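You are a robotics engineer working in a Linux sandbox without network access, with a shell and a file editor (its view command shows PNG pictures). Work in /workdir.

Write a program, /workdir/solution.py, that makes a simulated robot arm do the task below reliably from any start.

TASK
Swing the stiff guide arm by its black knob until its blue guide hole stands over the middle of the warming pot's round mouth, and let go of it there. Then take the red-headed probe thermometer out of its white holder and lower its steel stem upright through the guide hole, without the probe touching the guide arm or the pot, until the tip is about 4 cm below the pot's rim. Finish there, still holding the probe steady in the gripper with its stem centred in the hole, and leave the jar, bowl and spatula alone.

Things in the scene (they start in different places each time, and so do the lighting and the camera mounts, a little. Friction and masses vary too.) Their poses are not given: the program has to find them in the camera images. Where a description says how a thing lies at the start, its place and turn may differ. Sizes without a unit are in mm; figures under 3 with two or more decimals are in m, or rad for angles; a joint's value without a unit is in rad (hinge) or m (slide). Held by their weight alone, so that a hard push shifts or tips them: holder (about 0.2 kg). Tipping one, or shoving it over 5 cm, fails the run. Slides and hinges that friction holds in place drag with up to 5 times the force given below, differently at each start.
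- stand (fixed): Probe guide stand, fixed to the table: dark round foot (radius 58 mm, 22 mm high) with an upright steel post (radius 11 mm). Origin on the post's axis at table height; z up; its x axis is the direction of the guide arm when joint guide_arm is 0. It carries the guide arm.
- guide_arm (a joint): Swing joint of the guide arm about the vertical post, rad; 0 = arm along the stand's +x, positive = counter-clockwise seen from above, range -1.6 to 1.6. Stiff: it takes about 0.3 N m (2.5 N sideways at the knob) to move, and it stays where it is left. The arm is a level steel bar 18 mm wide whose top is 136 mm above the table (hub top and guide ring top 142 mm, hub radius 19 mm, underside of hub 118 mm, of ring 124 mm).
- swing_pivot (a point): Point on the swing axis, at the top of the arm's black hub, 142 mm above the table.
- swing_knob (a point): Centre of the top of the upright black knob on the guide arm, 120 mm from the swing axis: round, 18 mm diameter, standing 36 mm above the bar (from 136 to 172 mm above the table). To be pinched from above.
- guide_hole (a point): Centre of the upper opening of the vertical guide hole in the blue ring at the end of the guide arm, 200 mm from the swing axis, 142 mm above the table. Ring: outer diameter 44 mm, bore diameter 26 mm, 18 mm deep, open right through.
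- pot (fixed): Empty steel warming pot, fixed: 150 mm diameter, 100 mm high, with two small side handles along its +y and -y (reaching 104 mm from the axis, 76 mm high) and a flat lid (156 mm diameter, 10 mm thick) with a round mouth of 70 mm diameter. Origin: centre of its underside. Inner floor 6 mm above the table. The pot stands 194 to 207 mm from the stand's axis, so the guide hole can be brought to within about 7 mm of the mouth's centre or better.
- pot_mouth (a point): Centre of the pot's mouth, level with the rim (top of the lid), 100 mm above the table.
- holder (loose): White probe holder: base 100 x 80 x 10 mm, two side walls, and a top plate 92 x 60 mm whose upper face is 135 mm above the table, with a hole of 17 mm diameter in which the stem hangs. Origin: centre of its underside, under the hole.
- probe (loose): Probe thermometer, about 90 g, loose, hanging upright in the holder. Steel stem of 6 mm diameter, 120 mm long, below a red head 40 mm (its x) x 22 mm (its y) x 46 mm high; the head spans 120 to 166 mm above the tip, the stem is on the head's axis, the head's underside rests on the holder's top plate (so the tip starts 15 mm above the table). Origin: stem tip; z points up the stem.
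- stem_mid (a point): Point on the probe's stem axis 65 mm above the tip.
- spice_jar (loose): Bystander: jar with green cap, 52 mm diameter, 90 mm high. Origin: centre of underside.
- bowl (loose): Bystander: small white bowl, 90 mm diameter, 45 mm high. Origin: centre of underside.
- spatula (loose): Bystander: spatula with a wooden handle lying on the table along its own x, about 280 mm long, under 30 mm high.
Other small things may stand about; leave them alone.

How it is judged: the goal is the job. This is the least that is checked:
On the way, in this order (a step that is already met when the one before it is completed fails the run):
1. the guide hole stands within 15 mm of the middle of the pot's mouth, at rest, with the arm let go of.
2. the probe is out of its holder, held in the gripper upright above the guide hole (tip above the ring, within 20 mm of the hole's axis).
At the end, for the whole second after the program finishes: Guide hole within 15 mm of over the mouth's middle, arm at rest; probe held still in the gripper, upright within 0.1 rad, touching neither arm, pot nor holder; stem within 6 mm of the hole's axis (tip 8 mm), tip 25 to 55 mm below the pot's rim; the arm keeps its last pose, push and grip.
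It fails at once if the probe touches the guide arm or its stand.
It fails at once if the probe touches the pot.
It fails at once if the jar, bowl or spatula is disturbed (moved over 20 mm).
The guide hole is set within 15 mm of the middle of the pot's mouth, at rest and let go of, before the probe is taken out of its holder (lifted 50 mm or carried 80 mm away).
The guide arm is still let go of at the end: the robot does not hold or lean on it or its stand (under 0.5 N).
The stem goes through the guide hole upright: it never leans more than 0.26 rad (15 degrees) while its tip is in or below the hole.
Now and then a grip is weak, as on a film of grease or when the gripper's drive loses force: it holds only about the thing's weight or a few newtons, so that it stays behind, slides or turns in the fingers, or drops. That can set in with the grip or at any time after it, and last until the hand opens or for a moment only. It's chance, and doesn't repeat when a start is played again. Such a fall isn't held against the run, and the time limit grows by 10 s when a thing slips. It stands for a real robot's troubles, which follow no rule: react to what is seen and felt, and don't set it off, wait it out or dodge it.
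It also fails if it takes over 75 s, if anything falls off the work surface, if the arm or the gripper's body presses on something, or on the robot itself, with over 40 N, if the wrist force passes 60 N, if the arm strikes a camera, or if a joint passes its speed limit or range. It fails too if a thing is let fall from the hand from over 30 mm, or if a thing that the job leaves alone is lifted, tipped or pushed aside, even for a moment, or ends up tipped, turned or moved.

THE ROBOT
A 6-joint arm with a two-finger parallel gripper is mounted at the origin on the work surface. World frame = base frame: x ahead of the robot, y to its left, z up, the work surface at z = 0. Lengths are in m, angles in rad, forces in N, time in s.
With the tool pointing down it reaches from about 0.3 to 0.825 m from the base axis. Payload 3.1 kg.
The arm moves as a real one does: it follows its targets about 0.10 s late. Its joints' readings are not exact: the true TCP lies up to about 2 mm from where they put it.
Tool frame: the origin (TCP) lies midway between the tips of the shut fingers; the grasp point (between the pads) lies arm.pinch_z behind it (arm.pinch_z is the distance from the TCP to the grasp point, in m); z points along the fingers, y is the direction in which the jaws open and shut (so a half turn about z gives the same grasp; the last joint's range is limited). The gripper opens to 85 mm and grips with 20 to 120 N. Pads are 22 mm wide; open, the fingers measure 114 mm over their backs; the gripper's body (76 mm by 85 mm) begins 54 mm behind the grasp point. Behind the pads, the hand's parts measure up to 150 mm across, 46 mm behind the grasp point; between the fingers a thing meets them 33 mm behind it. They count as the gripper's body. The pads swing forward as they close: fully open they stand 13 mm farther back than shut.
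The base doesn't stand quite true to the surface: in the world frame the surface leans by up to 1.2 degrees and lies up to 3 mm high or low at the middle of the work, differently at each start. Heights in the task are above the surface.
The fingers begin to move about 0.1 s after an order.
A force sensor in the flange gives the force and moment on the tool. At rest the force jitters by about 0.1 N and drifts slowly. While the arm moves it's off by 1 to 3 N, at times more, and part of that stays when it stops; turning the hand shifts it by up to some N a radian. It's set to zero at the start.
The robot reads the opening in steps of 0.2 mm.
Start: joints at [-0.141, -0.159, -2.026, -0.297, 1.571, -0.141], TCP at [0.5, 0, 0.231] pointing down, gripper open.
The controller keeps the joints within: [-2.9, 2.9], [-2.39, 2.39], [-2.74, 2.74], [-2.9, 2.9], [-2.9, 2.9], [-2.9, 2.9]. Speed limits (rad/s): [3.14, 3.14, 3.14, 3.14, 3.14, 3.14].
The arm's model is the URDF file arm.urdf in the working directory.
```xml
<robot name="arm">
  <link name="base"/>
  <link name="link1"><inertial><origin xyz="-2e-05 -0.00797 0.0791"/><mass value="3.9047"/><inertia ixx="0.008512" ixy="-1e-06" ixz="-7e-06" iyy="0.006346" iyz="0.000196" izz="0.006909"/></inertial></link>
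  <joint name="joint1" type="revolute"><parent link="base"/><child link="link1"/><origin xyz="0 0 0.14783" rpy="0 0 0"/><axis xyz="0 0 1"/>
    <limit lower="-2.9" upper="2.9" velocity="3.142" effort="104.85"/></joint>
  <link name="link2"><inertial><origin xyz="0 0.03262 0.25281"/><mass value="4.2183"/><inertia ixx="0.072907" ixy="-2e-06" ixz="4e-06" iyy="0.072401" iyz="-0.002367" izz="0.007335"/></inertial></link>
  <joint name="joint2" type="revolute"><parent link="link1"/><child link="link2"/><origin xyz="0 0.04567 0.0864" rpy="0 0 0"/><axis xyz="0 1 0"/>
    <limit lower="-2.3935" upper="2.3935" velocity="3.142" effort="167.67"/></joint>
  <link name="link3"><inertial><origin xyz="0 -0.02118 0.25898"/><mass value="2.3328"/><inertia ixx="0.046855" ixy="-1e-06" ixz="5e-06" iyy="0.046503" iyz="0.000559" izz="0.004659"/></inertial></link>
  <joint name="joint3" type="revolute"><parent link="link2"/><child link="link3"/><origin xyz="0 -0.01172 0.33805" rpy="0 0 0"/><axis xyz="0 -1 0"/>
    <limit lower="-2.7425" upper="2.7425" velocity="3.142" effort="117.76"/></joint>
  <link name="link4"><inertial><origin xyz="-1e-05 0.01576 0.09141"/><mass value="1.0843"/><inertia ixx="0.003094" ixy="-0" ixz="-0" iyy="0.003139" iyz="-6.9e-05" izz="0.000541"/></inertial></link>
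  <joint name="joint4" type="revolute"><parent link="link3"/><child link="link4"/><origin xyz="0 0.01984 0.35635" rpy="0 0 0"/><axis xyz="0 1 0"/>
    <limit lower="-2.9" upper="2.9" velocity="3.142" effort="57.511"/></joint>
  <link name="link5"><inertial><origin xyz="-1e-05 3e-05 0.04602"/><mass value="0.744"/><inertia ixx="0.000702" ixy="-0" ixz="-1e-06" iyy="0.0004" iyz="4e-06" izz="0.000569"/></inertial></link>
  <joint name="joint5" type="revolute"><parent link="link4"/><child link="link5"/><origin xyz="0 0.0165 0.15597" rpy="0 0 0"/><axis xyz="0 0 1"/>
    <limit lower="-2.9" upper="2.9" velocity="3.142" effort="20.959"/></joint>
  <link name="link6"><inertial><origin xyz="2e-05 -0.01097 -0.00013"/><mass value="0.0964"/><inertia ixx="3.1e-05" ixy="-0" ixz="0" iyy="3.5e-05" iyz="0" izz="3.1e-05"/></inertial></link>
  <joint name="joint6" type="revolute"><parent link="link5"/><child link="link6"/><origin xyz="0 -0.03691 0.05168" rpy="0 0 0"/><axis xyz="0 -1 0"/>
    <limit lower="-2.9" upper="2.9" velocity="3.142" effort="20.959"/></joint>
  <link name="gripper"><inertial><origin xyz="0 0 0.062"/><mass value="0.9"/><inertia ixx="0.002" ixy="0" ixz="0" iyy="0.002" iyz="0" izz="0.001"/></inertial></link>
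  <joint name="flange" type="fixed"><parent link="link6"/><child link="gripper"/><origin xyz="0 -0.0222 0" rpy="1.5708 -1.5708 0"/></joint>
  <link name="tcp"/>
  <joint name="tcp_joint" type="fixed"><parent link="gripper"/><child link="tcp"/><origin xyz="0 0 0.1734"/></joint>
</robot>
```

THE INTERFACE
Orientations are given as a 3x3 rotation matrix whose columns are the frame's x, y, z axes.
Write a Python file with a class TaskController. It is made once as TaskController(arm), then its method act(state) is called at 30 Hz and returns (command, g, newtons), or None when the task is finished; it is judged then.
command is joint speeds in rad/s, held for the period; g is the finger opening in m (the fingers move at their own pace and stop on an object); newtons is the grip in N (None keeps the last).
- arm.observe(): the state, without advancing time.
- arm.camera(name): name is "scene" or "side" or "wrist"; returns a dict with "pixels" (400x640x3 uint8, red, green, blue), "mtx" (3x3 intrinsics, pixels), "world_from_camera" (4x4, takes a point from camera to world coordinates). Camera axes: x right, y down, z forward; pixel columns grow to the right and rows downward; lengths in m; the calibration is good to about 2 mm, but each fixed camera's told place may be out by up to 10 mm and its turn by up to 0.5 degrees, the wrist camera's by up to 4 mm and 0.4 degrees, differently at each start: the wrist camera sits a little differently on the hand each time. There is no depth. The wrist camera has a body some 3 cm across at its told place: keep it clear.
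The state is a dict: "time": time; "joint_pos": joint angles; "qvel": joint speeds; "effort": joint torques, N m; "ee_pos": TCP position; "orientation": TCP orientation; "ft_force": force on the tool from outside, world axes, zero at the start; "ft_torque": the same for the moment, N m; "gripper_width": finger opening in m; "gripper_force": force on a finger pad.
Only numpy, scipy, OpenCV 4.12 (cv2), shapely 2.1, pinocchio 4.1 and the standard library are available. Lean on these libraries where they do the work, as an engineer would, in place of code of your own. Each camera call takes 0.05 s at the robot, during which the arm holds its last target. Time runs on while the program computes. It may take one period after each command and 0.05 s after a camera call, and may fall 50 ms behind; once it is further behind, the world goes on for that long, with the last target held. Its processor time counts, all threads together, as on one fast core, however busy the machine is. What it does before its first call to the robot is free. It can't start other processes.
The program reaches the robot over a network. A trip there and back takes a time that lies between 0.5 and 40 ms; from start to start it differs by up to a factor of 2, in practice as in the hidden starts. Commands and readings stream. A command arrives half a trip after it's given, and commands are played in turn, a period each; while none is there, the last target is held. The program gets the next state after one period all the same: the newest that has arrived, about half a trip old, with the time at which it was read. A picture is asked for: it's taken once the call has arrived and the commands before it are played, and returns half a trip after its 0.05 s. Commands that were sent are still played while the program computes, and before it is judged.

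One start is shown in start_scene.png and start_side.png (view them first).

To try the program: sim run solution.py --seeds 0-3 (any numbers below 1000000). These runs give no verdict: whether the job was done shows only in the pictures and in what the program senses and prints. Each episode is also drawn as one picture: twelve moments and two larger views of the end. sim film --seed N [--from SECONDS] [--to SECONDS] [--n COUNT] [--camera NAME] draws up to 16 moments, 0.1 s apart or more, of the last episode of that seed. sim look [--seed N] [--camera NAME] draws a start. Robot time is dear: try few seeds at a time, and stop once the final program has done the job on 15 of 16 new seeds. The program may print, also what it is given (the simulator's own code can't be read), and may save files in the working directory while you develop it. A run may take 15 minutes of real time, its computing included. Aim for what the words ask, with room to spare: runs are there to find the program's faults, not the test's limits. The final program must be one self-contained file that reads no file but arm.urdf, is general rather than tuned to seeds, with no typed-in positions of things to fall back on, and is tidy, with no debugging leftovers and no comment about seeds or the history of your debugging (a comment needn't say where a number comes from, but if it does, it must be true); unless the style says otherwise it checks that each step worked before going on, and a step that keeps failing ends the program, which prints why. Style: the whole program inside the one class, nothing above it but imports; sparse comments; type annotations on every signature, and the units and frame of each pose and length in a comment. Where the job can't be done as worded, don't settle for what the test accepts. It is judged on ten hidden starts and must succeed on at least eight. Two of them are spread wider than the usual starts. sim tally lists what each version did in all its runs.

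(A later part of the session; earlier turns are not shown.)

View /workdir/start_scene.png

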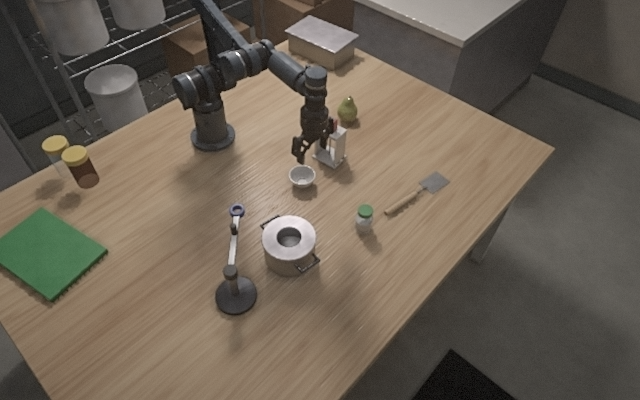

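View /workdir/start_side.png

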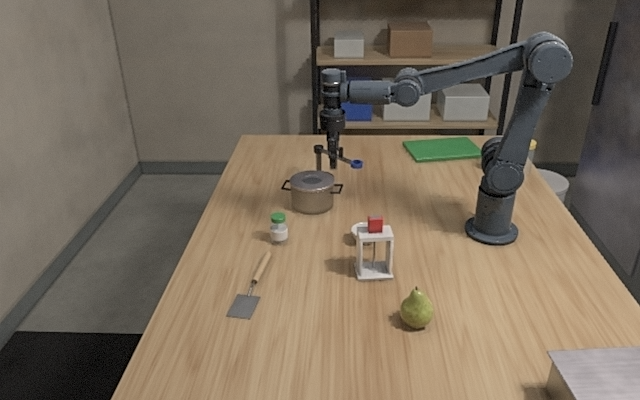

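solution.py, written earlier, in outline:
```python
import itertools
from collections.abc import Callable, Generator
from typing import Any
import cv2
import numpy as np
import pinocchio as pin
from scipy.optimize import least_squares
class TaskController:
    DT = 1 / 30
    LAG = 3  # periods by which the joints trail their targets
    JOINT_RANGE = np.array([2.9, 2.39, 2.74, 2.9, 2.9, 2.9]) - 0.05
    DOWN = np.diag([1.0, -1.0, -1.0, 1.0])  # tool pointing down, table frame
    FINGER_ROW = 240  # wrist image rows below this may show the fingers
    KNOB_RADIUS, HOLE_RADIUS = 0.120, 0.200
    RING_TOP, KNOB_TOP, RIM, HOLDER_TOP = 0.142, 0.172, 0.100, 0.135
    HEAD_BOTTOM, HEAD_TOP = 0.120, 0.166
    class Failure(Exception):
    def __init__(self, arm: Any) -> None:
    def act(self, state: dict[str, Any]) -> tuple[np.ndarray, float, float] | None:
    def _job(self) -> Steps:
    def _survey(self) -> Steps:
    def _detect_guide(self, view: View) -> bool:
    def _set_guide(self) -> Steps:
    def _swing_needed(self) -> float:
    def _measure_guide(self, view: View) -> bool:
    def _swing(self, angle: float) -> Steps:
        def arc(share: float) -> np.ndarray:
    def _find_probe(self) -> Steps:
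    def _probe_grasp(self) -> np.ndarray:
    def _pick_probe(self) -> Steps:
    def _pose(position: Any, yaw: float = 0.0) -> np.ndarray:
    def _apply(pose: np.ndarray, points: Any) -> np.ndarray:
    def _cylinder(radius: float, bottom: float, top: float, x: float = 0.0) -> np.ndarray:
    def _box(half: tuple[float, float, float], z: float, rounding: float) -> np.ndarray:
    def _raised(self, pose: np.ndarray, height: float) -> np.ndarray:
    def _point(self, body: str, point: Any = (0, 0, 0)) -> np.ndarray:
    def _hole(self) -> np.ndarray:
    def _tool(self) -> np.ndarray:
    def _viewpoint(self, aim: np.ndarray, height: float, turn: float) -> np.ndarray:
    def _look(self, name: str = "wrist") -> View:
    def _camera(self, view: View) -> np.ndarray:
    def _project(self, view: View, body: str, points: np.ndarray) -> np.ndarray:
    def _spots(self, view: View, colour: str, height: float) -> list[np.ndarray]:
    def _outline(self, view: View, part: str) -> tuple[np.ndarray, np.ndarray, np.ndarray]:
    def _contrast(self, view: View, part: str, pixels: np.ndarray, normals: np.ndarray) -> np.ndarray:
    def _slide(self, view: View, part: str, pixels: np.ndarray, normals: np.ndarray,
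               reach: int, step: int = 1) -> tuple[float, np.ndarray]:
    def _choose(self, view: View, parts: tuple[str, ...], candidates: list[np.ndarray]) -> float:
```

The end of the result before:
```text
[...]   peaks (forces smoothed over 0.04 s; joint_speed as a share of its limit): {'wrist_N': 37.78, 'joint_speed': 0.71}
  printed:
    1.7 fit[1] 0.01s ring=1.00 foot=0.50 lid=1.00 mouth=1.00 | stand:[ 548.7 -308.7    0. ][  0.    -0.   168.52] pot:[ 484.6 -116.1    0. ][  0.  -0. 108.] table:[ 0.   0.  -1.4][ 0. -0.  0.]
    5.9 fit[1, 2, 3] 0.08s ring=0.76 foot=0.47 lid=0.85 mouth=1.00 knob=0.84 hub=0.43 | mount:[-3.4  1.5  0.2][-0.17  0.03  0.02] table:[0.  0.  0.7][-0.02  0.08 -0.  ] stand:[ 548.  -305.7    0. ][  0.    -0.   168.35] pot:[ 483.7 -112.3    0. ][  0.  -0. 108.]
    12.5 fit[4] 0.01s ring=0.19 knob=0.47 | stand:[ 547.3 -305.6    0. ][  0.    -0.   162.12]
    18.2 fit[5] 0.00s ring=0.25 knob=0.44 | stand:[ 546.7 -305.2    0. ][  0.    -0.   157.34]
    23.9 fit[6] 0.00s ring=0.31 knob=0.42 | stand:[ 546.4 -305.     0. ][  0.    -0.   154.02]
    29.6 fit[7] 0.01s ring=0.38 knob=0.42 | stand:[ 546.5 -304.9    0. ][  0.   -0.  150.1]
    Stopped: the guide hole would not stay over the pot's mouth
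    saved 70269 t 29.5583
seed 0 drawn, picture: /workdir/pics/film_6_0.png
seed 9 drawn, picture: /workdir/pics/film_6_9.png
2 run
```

```bash
cd /workdir; cat > show.py <<'E'
import pickle,sys,cv2,numpy as np
from solution import TaskController as TC
np.set_printoptions(precision=2,suppress=True,linewidth=170)
class Arm:
    def camera(s,n): return s.shot
def load(tag):
    rec,fits,L=pickle.load(open(f'd/r_{tag}.pkl','rb')); c=TC(Arm()); V=[]
    for r in rec:
        c.arm.shot={k:r[k] for k in('pixels','mtx','world_from_camera')}; c.state=r['st']; V.append(c._look(r['name']))
    return c,rec,V,fits,L
def draw(c,v,parts,S=2):
    im=cv2.resize(v['pixels'][:,:,::-1],None,fx=S,fy=S,interpolation=cv2.INTER_CUBIC)
    for p in parts:
        for u in c._outline(v,p)[1]: cv2.circle(im,tuple(np.clip((u+.5)*S-.5,-9999,9999).round().astype(int).tolist()),1,(0,255,0),-1)
    return im
def grid(ims,n,f='d/m.png'):
    ims=ims+[ims[0]*0]*(-len(ims)%n); cv2.imwrite(f,np.vstack([np.hstack(ims[i:i+n]) for i in range(0,len(ims),n)]))
if __name__=='__main__':
    c,rec,V,fits,L=load(sys.argv[1]); ims=[]
    for i in map(int,sys.argv[2:]):
        f=[f for f in fits if i in f['ids']]
        if f: c.poses=dict(f[-1]['after']); parts=f[-1]['passes'][-1][0]
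        else: parts=()
        ims.append(draw(c,V[i],parts,1))
    grid(ims,3)
E
python3 show.py 62478 1 2 3 4 5 8 9 10 11 12 13 14 16 18 20; python3 -c "
from show import *
for t in ['62478','70269']:
  L=load(t)[4]
  for r in L[::4]:
    if (8<r[0]<15 if t=='62478' else 7<r[0]<12): print(round(r[0],2),r[13:16]*1000,r[16:19],r[19]*1000,round(r[20],1))
"
```

View /workdir/d/m.png

View /workdir/pics/film_6_0.png

```text
8.12 [613.67 -83.26 233.88] [ 3.69 -2.78  0.26] 54.945 0.0
8.25 [600.68 -98.62 212.91] [ 4.06 -3.27 -0.36] 54.945 0.0
8.38 [ 593.39 -109.3   203.53] [ 3.34 -1.87 -0.15] 54.945 0.0
8.52 [ 592.44 -106.27  201.78] [ 3.49 -1.89  0.34] 54.945 0.0
8.65 [ 591.85 -103.15  196.43] [ 3.14 -3.24  0.1 ] 54.945 0.0
8.78 [ 592.54 -100.1   182.76] [ 5.17 -1.76  0.6 ] 54.945 0.0
8.92 [ 591.68 -100.9   163.6 ] [ 3.2  -2.17  0.54] 54.945 0.0
9.05 [ 591.64 -102.98  149.79] [ 2.91 -2.76 -0.25] 54.945 0.0
9.18 [ 591.29 -106.31  142.38] [ 3.68 -2.15  0.16] 54.945 0.0
9.32 [ 591.63 -107.1   141.96] [ 3.9  -1.94  0.62] 54.945 0.0
9.45 [ 591.62 -107.08  141.92] [ 3.81 -1.83  0.31] 54.945 0.0
9.58 [ 591.04 -106.57  141.25] [ 3.74 -2.31  0.07] 54.945 0.0
9.72 [ 591.   -105.58  141.74] [ 3.49 -2.67 -0.29] 43.065 0.0
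9.85 [ 591.09 -104.85  142.55] [ 4.11 -2.4   0.34] 22.935000000000002 0.0
9.98 [ 591.29 -104.4   142.88] [ 7.93 -3.79 -1.76] 16.830000000000002 41.9
10.12 [ 591.3  -104.4   142.91] [ 6.83 -3.77 -4.31] 16.830000000000002 41.6
10.25 [ 591.32 -104.38  142.95] [ 1.64 -3.3  -7.61] 16.830000000000002 41.3
10.38 [ 591.51 -104.18  143.05] [ -2.67  -2.85 -16.61] 16.830000000000002 40.7
10.52 [ 594.32 -100.55  143.15] [ -0.19  -4.29 -23.06] 16.830000000000002 40.2
10.65 [599.46 -94.68 143.2 ] [ -3.61  -3.88 -21.46] 16.830000000000002 40.3
10.78 [605.51 -88.58 143.24] [ -7.33  -3.54 -21.62] 16.830000000000002 40.3
10.92 [612.33 -82.6  143.28] [ -5.02  -3.81 -21.6 ] 16.830000000000002 40.1
11.05 [619.96 -76.86 143.31] [ -3.91  -3.82 -20.39] 16.830000000000002 40.1
11.18 [628.29 -71.6  143.33] [ -5.13  -4.07 -20.33] 16.830000000000002 40.1
11.32 [637.17 -66.97 143.34] [ -4.85  -5.59 -18.12] 16.830000000000002 40.2
11.45 [646.28 -63.15 143.34] [ -4.1   -5.37 -17.69] 16.830000000000002 40.4
11.58 [655.24 -60.21 143.33] [ -3.88  -5.22 -15.95] 16.830000000000002 40.5
11.72 [663.68 -58.12 143.33] [ -3.25  -6.61 -14.62] 16.830000000000002 40.5
11.85 [671.24 -56.79 143.33] [ -3.55  -7.14 -14.3 ] 16.830000000000002 40.6
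11.98 [677.55 -56.04 143.31] [ -2.57  -7.16 -14.79] 16.830000000000002 40.5
12.12 [682.41 -55.71 143.31] [ -2.39  -7.12 -15.47] 16.830000000000002 40.5
12.25 [685.62 -55.59 143.32] [ -3.03  -6.48 -16.68] 16.830000000000002 40.3
12.38 [687.05 -55.56 143.33] [ -3.49  -6.56 -17.74] 16.830000000000002 40.2
12.52 [687.11 -55.55 143.32] [ -1.3   -7.24 -18.64] 16.830000000000002 40.2
12.65 [687.05 -55.54 143.34] [  4.5   -8.09 -19.28] 16.830000000000002 40.0
12.78 [687.05 -55.55 143.34] [  4.16  -8.02 -19.19] 16.830000000000002 40.0
12.92 [687.07 -55.53 143.34] [  2.85  -7.31 -18.81] 16.830000000000002 40.1
13.05 [688.94 -55.96 147.52] [ 5.37 -8.43  0.92] 23.924999999999997 0.0
13.18 [689.46 -55.33 149.55] [ 5.07 -7.58 -0.87] 43.89 0.0
13.32 [689.5  -55.77 149.87] [ 5.18 -8.71 -0.82] 54.945 0.0
13.45 [689.11 -56.7  149.54] [ 4.63 -7.2   0.39] 54.945 0.0
13.58 [687.04 -57.44 148.57] [ 5.83 -8.06  0.03] 54.945 0.0
13.72 [683.81 -56.95 154.95] [ 4.74 -7.13 -2.64] 54.945 0.0
13.85 [687.91 -57.71 181.3 ] [ 4.72 -7.61  0.61] 54.945 0.0
13.98 [689.95 -58.09 203.68] [ 4.82 -7.78  1.73] 54.945 0.0
14.12 [690.65 -58.24 214.62] [ 5.58 -8.18  0.8 ] 54.945 0.0
14.25 [690.25 -58.17 214.45] [ 5.23 -7.77 -0.43] 54.945 0.0
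14.38 [690.38 -57.91 214.13] [ 5.67 -8.85  0.43] 62.04 0.0
14.52 [687.53 -53.97 213.71] [ 5.82 -6.98  0.12] 80.35499999999999 0.0
14.65 [683.39 -45.92 218.65] [ 5.7  -6.87  0.07] 84.975 0.0
14.78 [676.08 -33.07 223.53] [ 5.38 -5.13  1.04] 84.975 0.0
14.92 [667.44 -16.26 228.93] [ 4.35 -4.31 -1.26] 84.975 0.0
7.08 [ 460.81 -251.21  245.33] [-0.41 -1.77 -1.44] 54.945 0.0
7.21 [ 450.09 -265.15  229.42] [ 0.09 -2.   -0.02] 54.945 0.0
7.34 [ 441.76 -274.24  217.7 ] [ 0.01 -1.45  0.1 ] 54.945 0.0
7.48 [ 436.7  -279.27  211.04] [-1.62 -1.21 -0.65] 54.945 0.0
7.61 [ 434.07 -280.71  207.31] [-0.31 -0.48  0.73] 54.945 0.0
7.74 [ 430.29 -281.03  197.62] [-0.15 -0.88  0.29] 54.945 0.0
7.88 [ 428.69 -281.54  185.11] [-0.48 -0.3  -0.7 ] 54.945 0.0
8.01 [ 429.03 -281.87  171.3 ] [-0.16 -1.09 -0.05] 54.945 0.0
8.14 [ 429.42 -282.21  157.7 ] [-0.67 -0.38  0.03] 54.945 0.0
8.28 [ 429.51 -282.32  147.24] [-0.05 -1.28 -0.61] 54.945 0.0
8.41 [ 430.15 -281.56  143.01] [-1.02 -0.8  -0.92] 54.945 0.0
8.54 [ 430.74 -280.91  143.08] [-0.97 -1.34 -0.46] 54.945 0.0
8.68 [ 430.47 -280.73  142.82] [-0.6  -0.65 -0.61] 54.945 0.0
8.81 [ 430.33 -280.04  142.38] [-0.09 -0.58  0.02] 52.635 0.0
8.94 [ 430.31 -279.8   142.26] [-0.05 -0.44 -0.79] 33.0 0.0
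9.07 [ 430.54 -280.74  143.28] [-4.65 -6.19 -1.15] 16.995 41.2
9.21 [ 430.57 -280.64  143.26] [-5.48 -1.51  1.79] 16.995 41.5
9.34 [ 430.54 -280.61  143.34] [-0.91 -4.76 -5.99] 16.995 40.9
9.48 [ 430.82 -279.24  143.44] [  4.02  -7.84 -16.35] 16.830000000000002 39.9
9.61 [ 431.56 -276.24  143.5 ] [ -0.63  -6.83 -24.98] 16.830000000000002 39.5
9.74 [ 433.   -270.9   143.51] [  7.97  -9.33 -29.8 ] 16.830000000000002 39.6
9.88 [ 433.98 -268.1   143.28] [ -2.3    1.13 -11.61] 16.830000000000002 42.1
10.01 [ 433.97 -268.13  143.27] [ -3.11   1.48 -11.02] 16.830000000000002 42.2
10.14 [ 433.96 -268.16  143.28] [ -2.68   0.93 -11.18] 16.830000000000002 42.2
10.28 [ 433.88 -268.48  143.24] [-5.12  2.12 -6.3 ] 16.830000000000002 42.7
10.41 [ 435.18 -269.59  145.28] [-0.4  -1.2  -0.97] 33.99 0.0
10.54 [ 434.98 -269.86  144.94] [-0.52 -0.84 -0.76] 53.625 0.0
10.68 [ 434.79 -270.09  144.5 ] [-0.45 -1.05 -0.78] 54.945 0.0
10.81 [ 434.44 -270.67  144.49] [-0.84 -0.39 -0.77] 54.945 0.0
10.94 [ 433.01 -270.35  150.32] [-0.04 -1.36 -2.02] 54.945 0.0
11.08 [ 433.62 -270.86  170.23] [-2.31 -0.33 -0.8 ] 54.945 0.0
11.21 [ 434.41 -271.49  192.16] [-0.14 -1.16 -1.09] 54.945 0.0
11.34 [ 434.89 -271.9   206.5 ] [-0.66 -0.9  -0.21] 54.945 0.0
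11.48 [ 434.38 -270.83  208.46] [-0.99 -1.72 -0.66] 54.945 0.0
11.61 [ 435.8  -268.72  207.87] [-2.01 -3.52 -0.65] 57.42 0.0
11.74 [ 441.77 -246.16  212.27] [-0.65 -2.28 -1.59] 75.89999999999999 0.0
11.88 [ 447.01 -201.42  222.17] [-0.88 -2.46  1.34] 84.975 0.0
```

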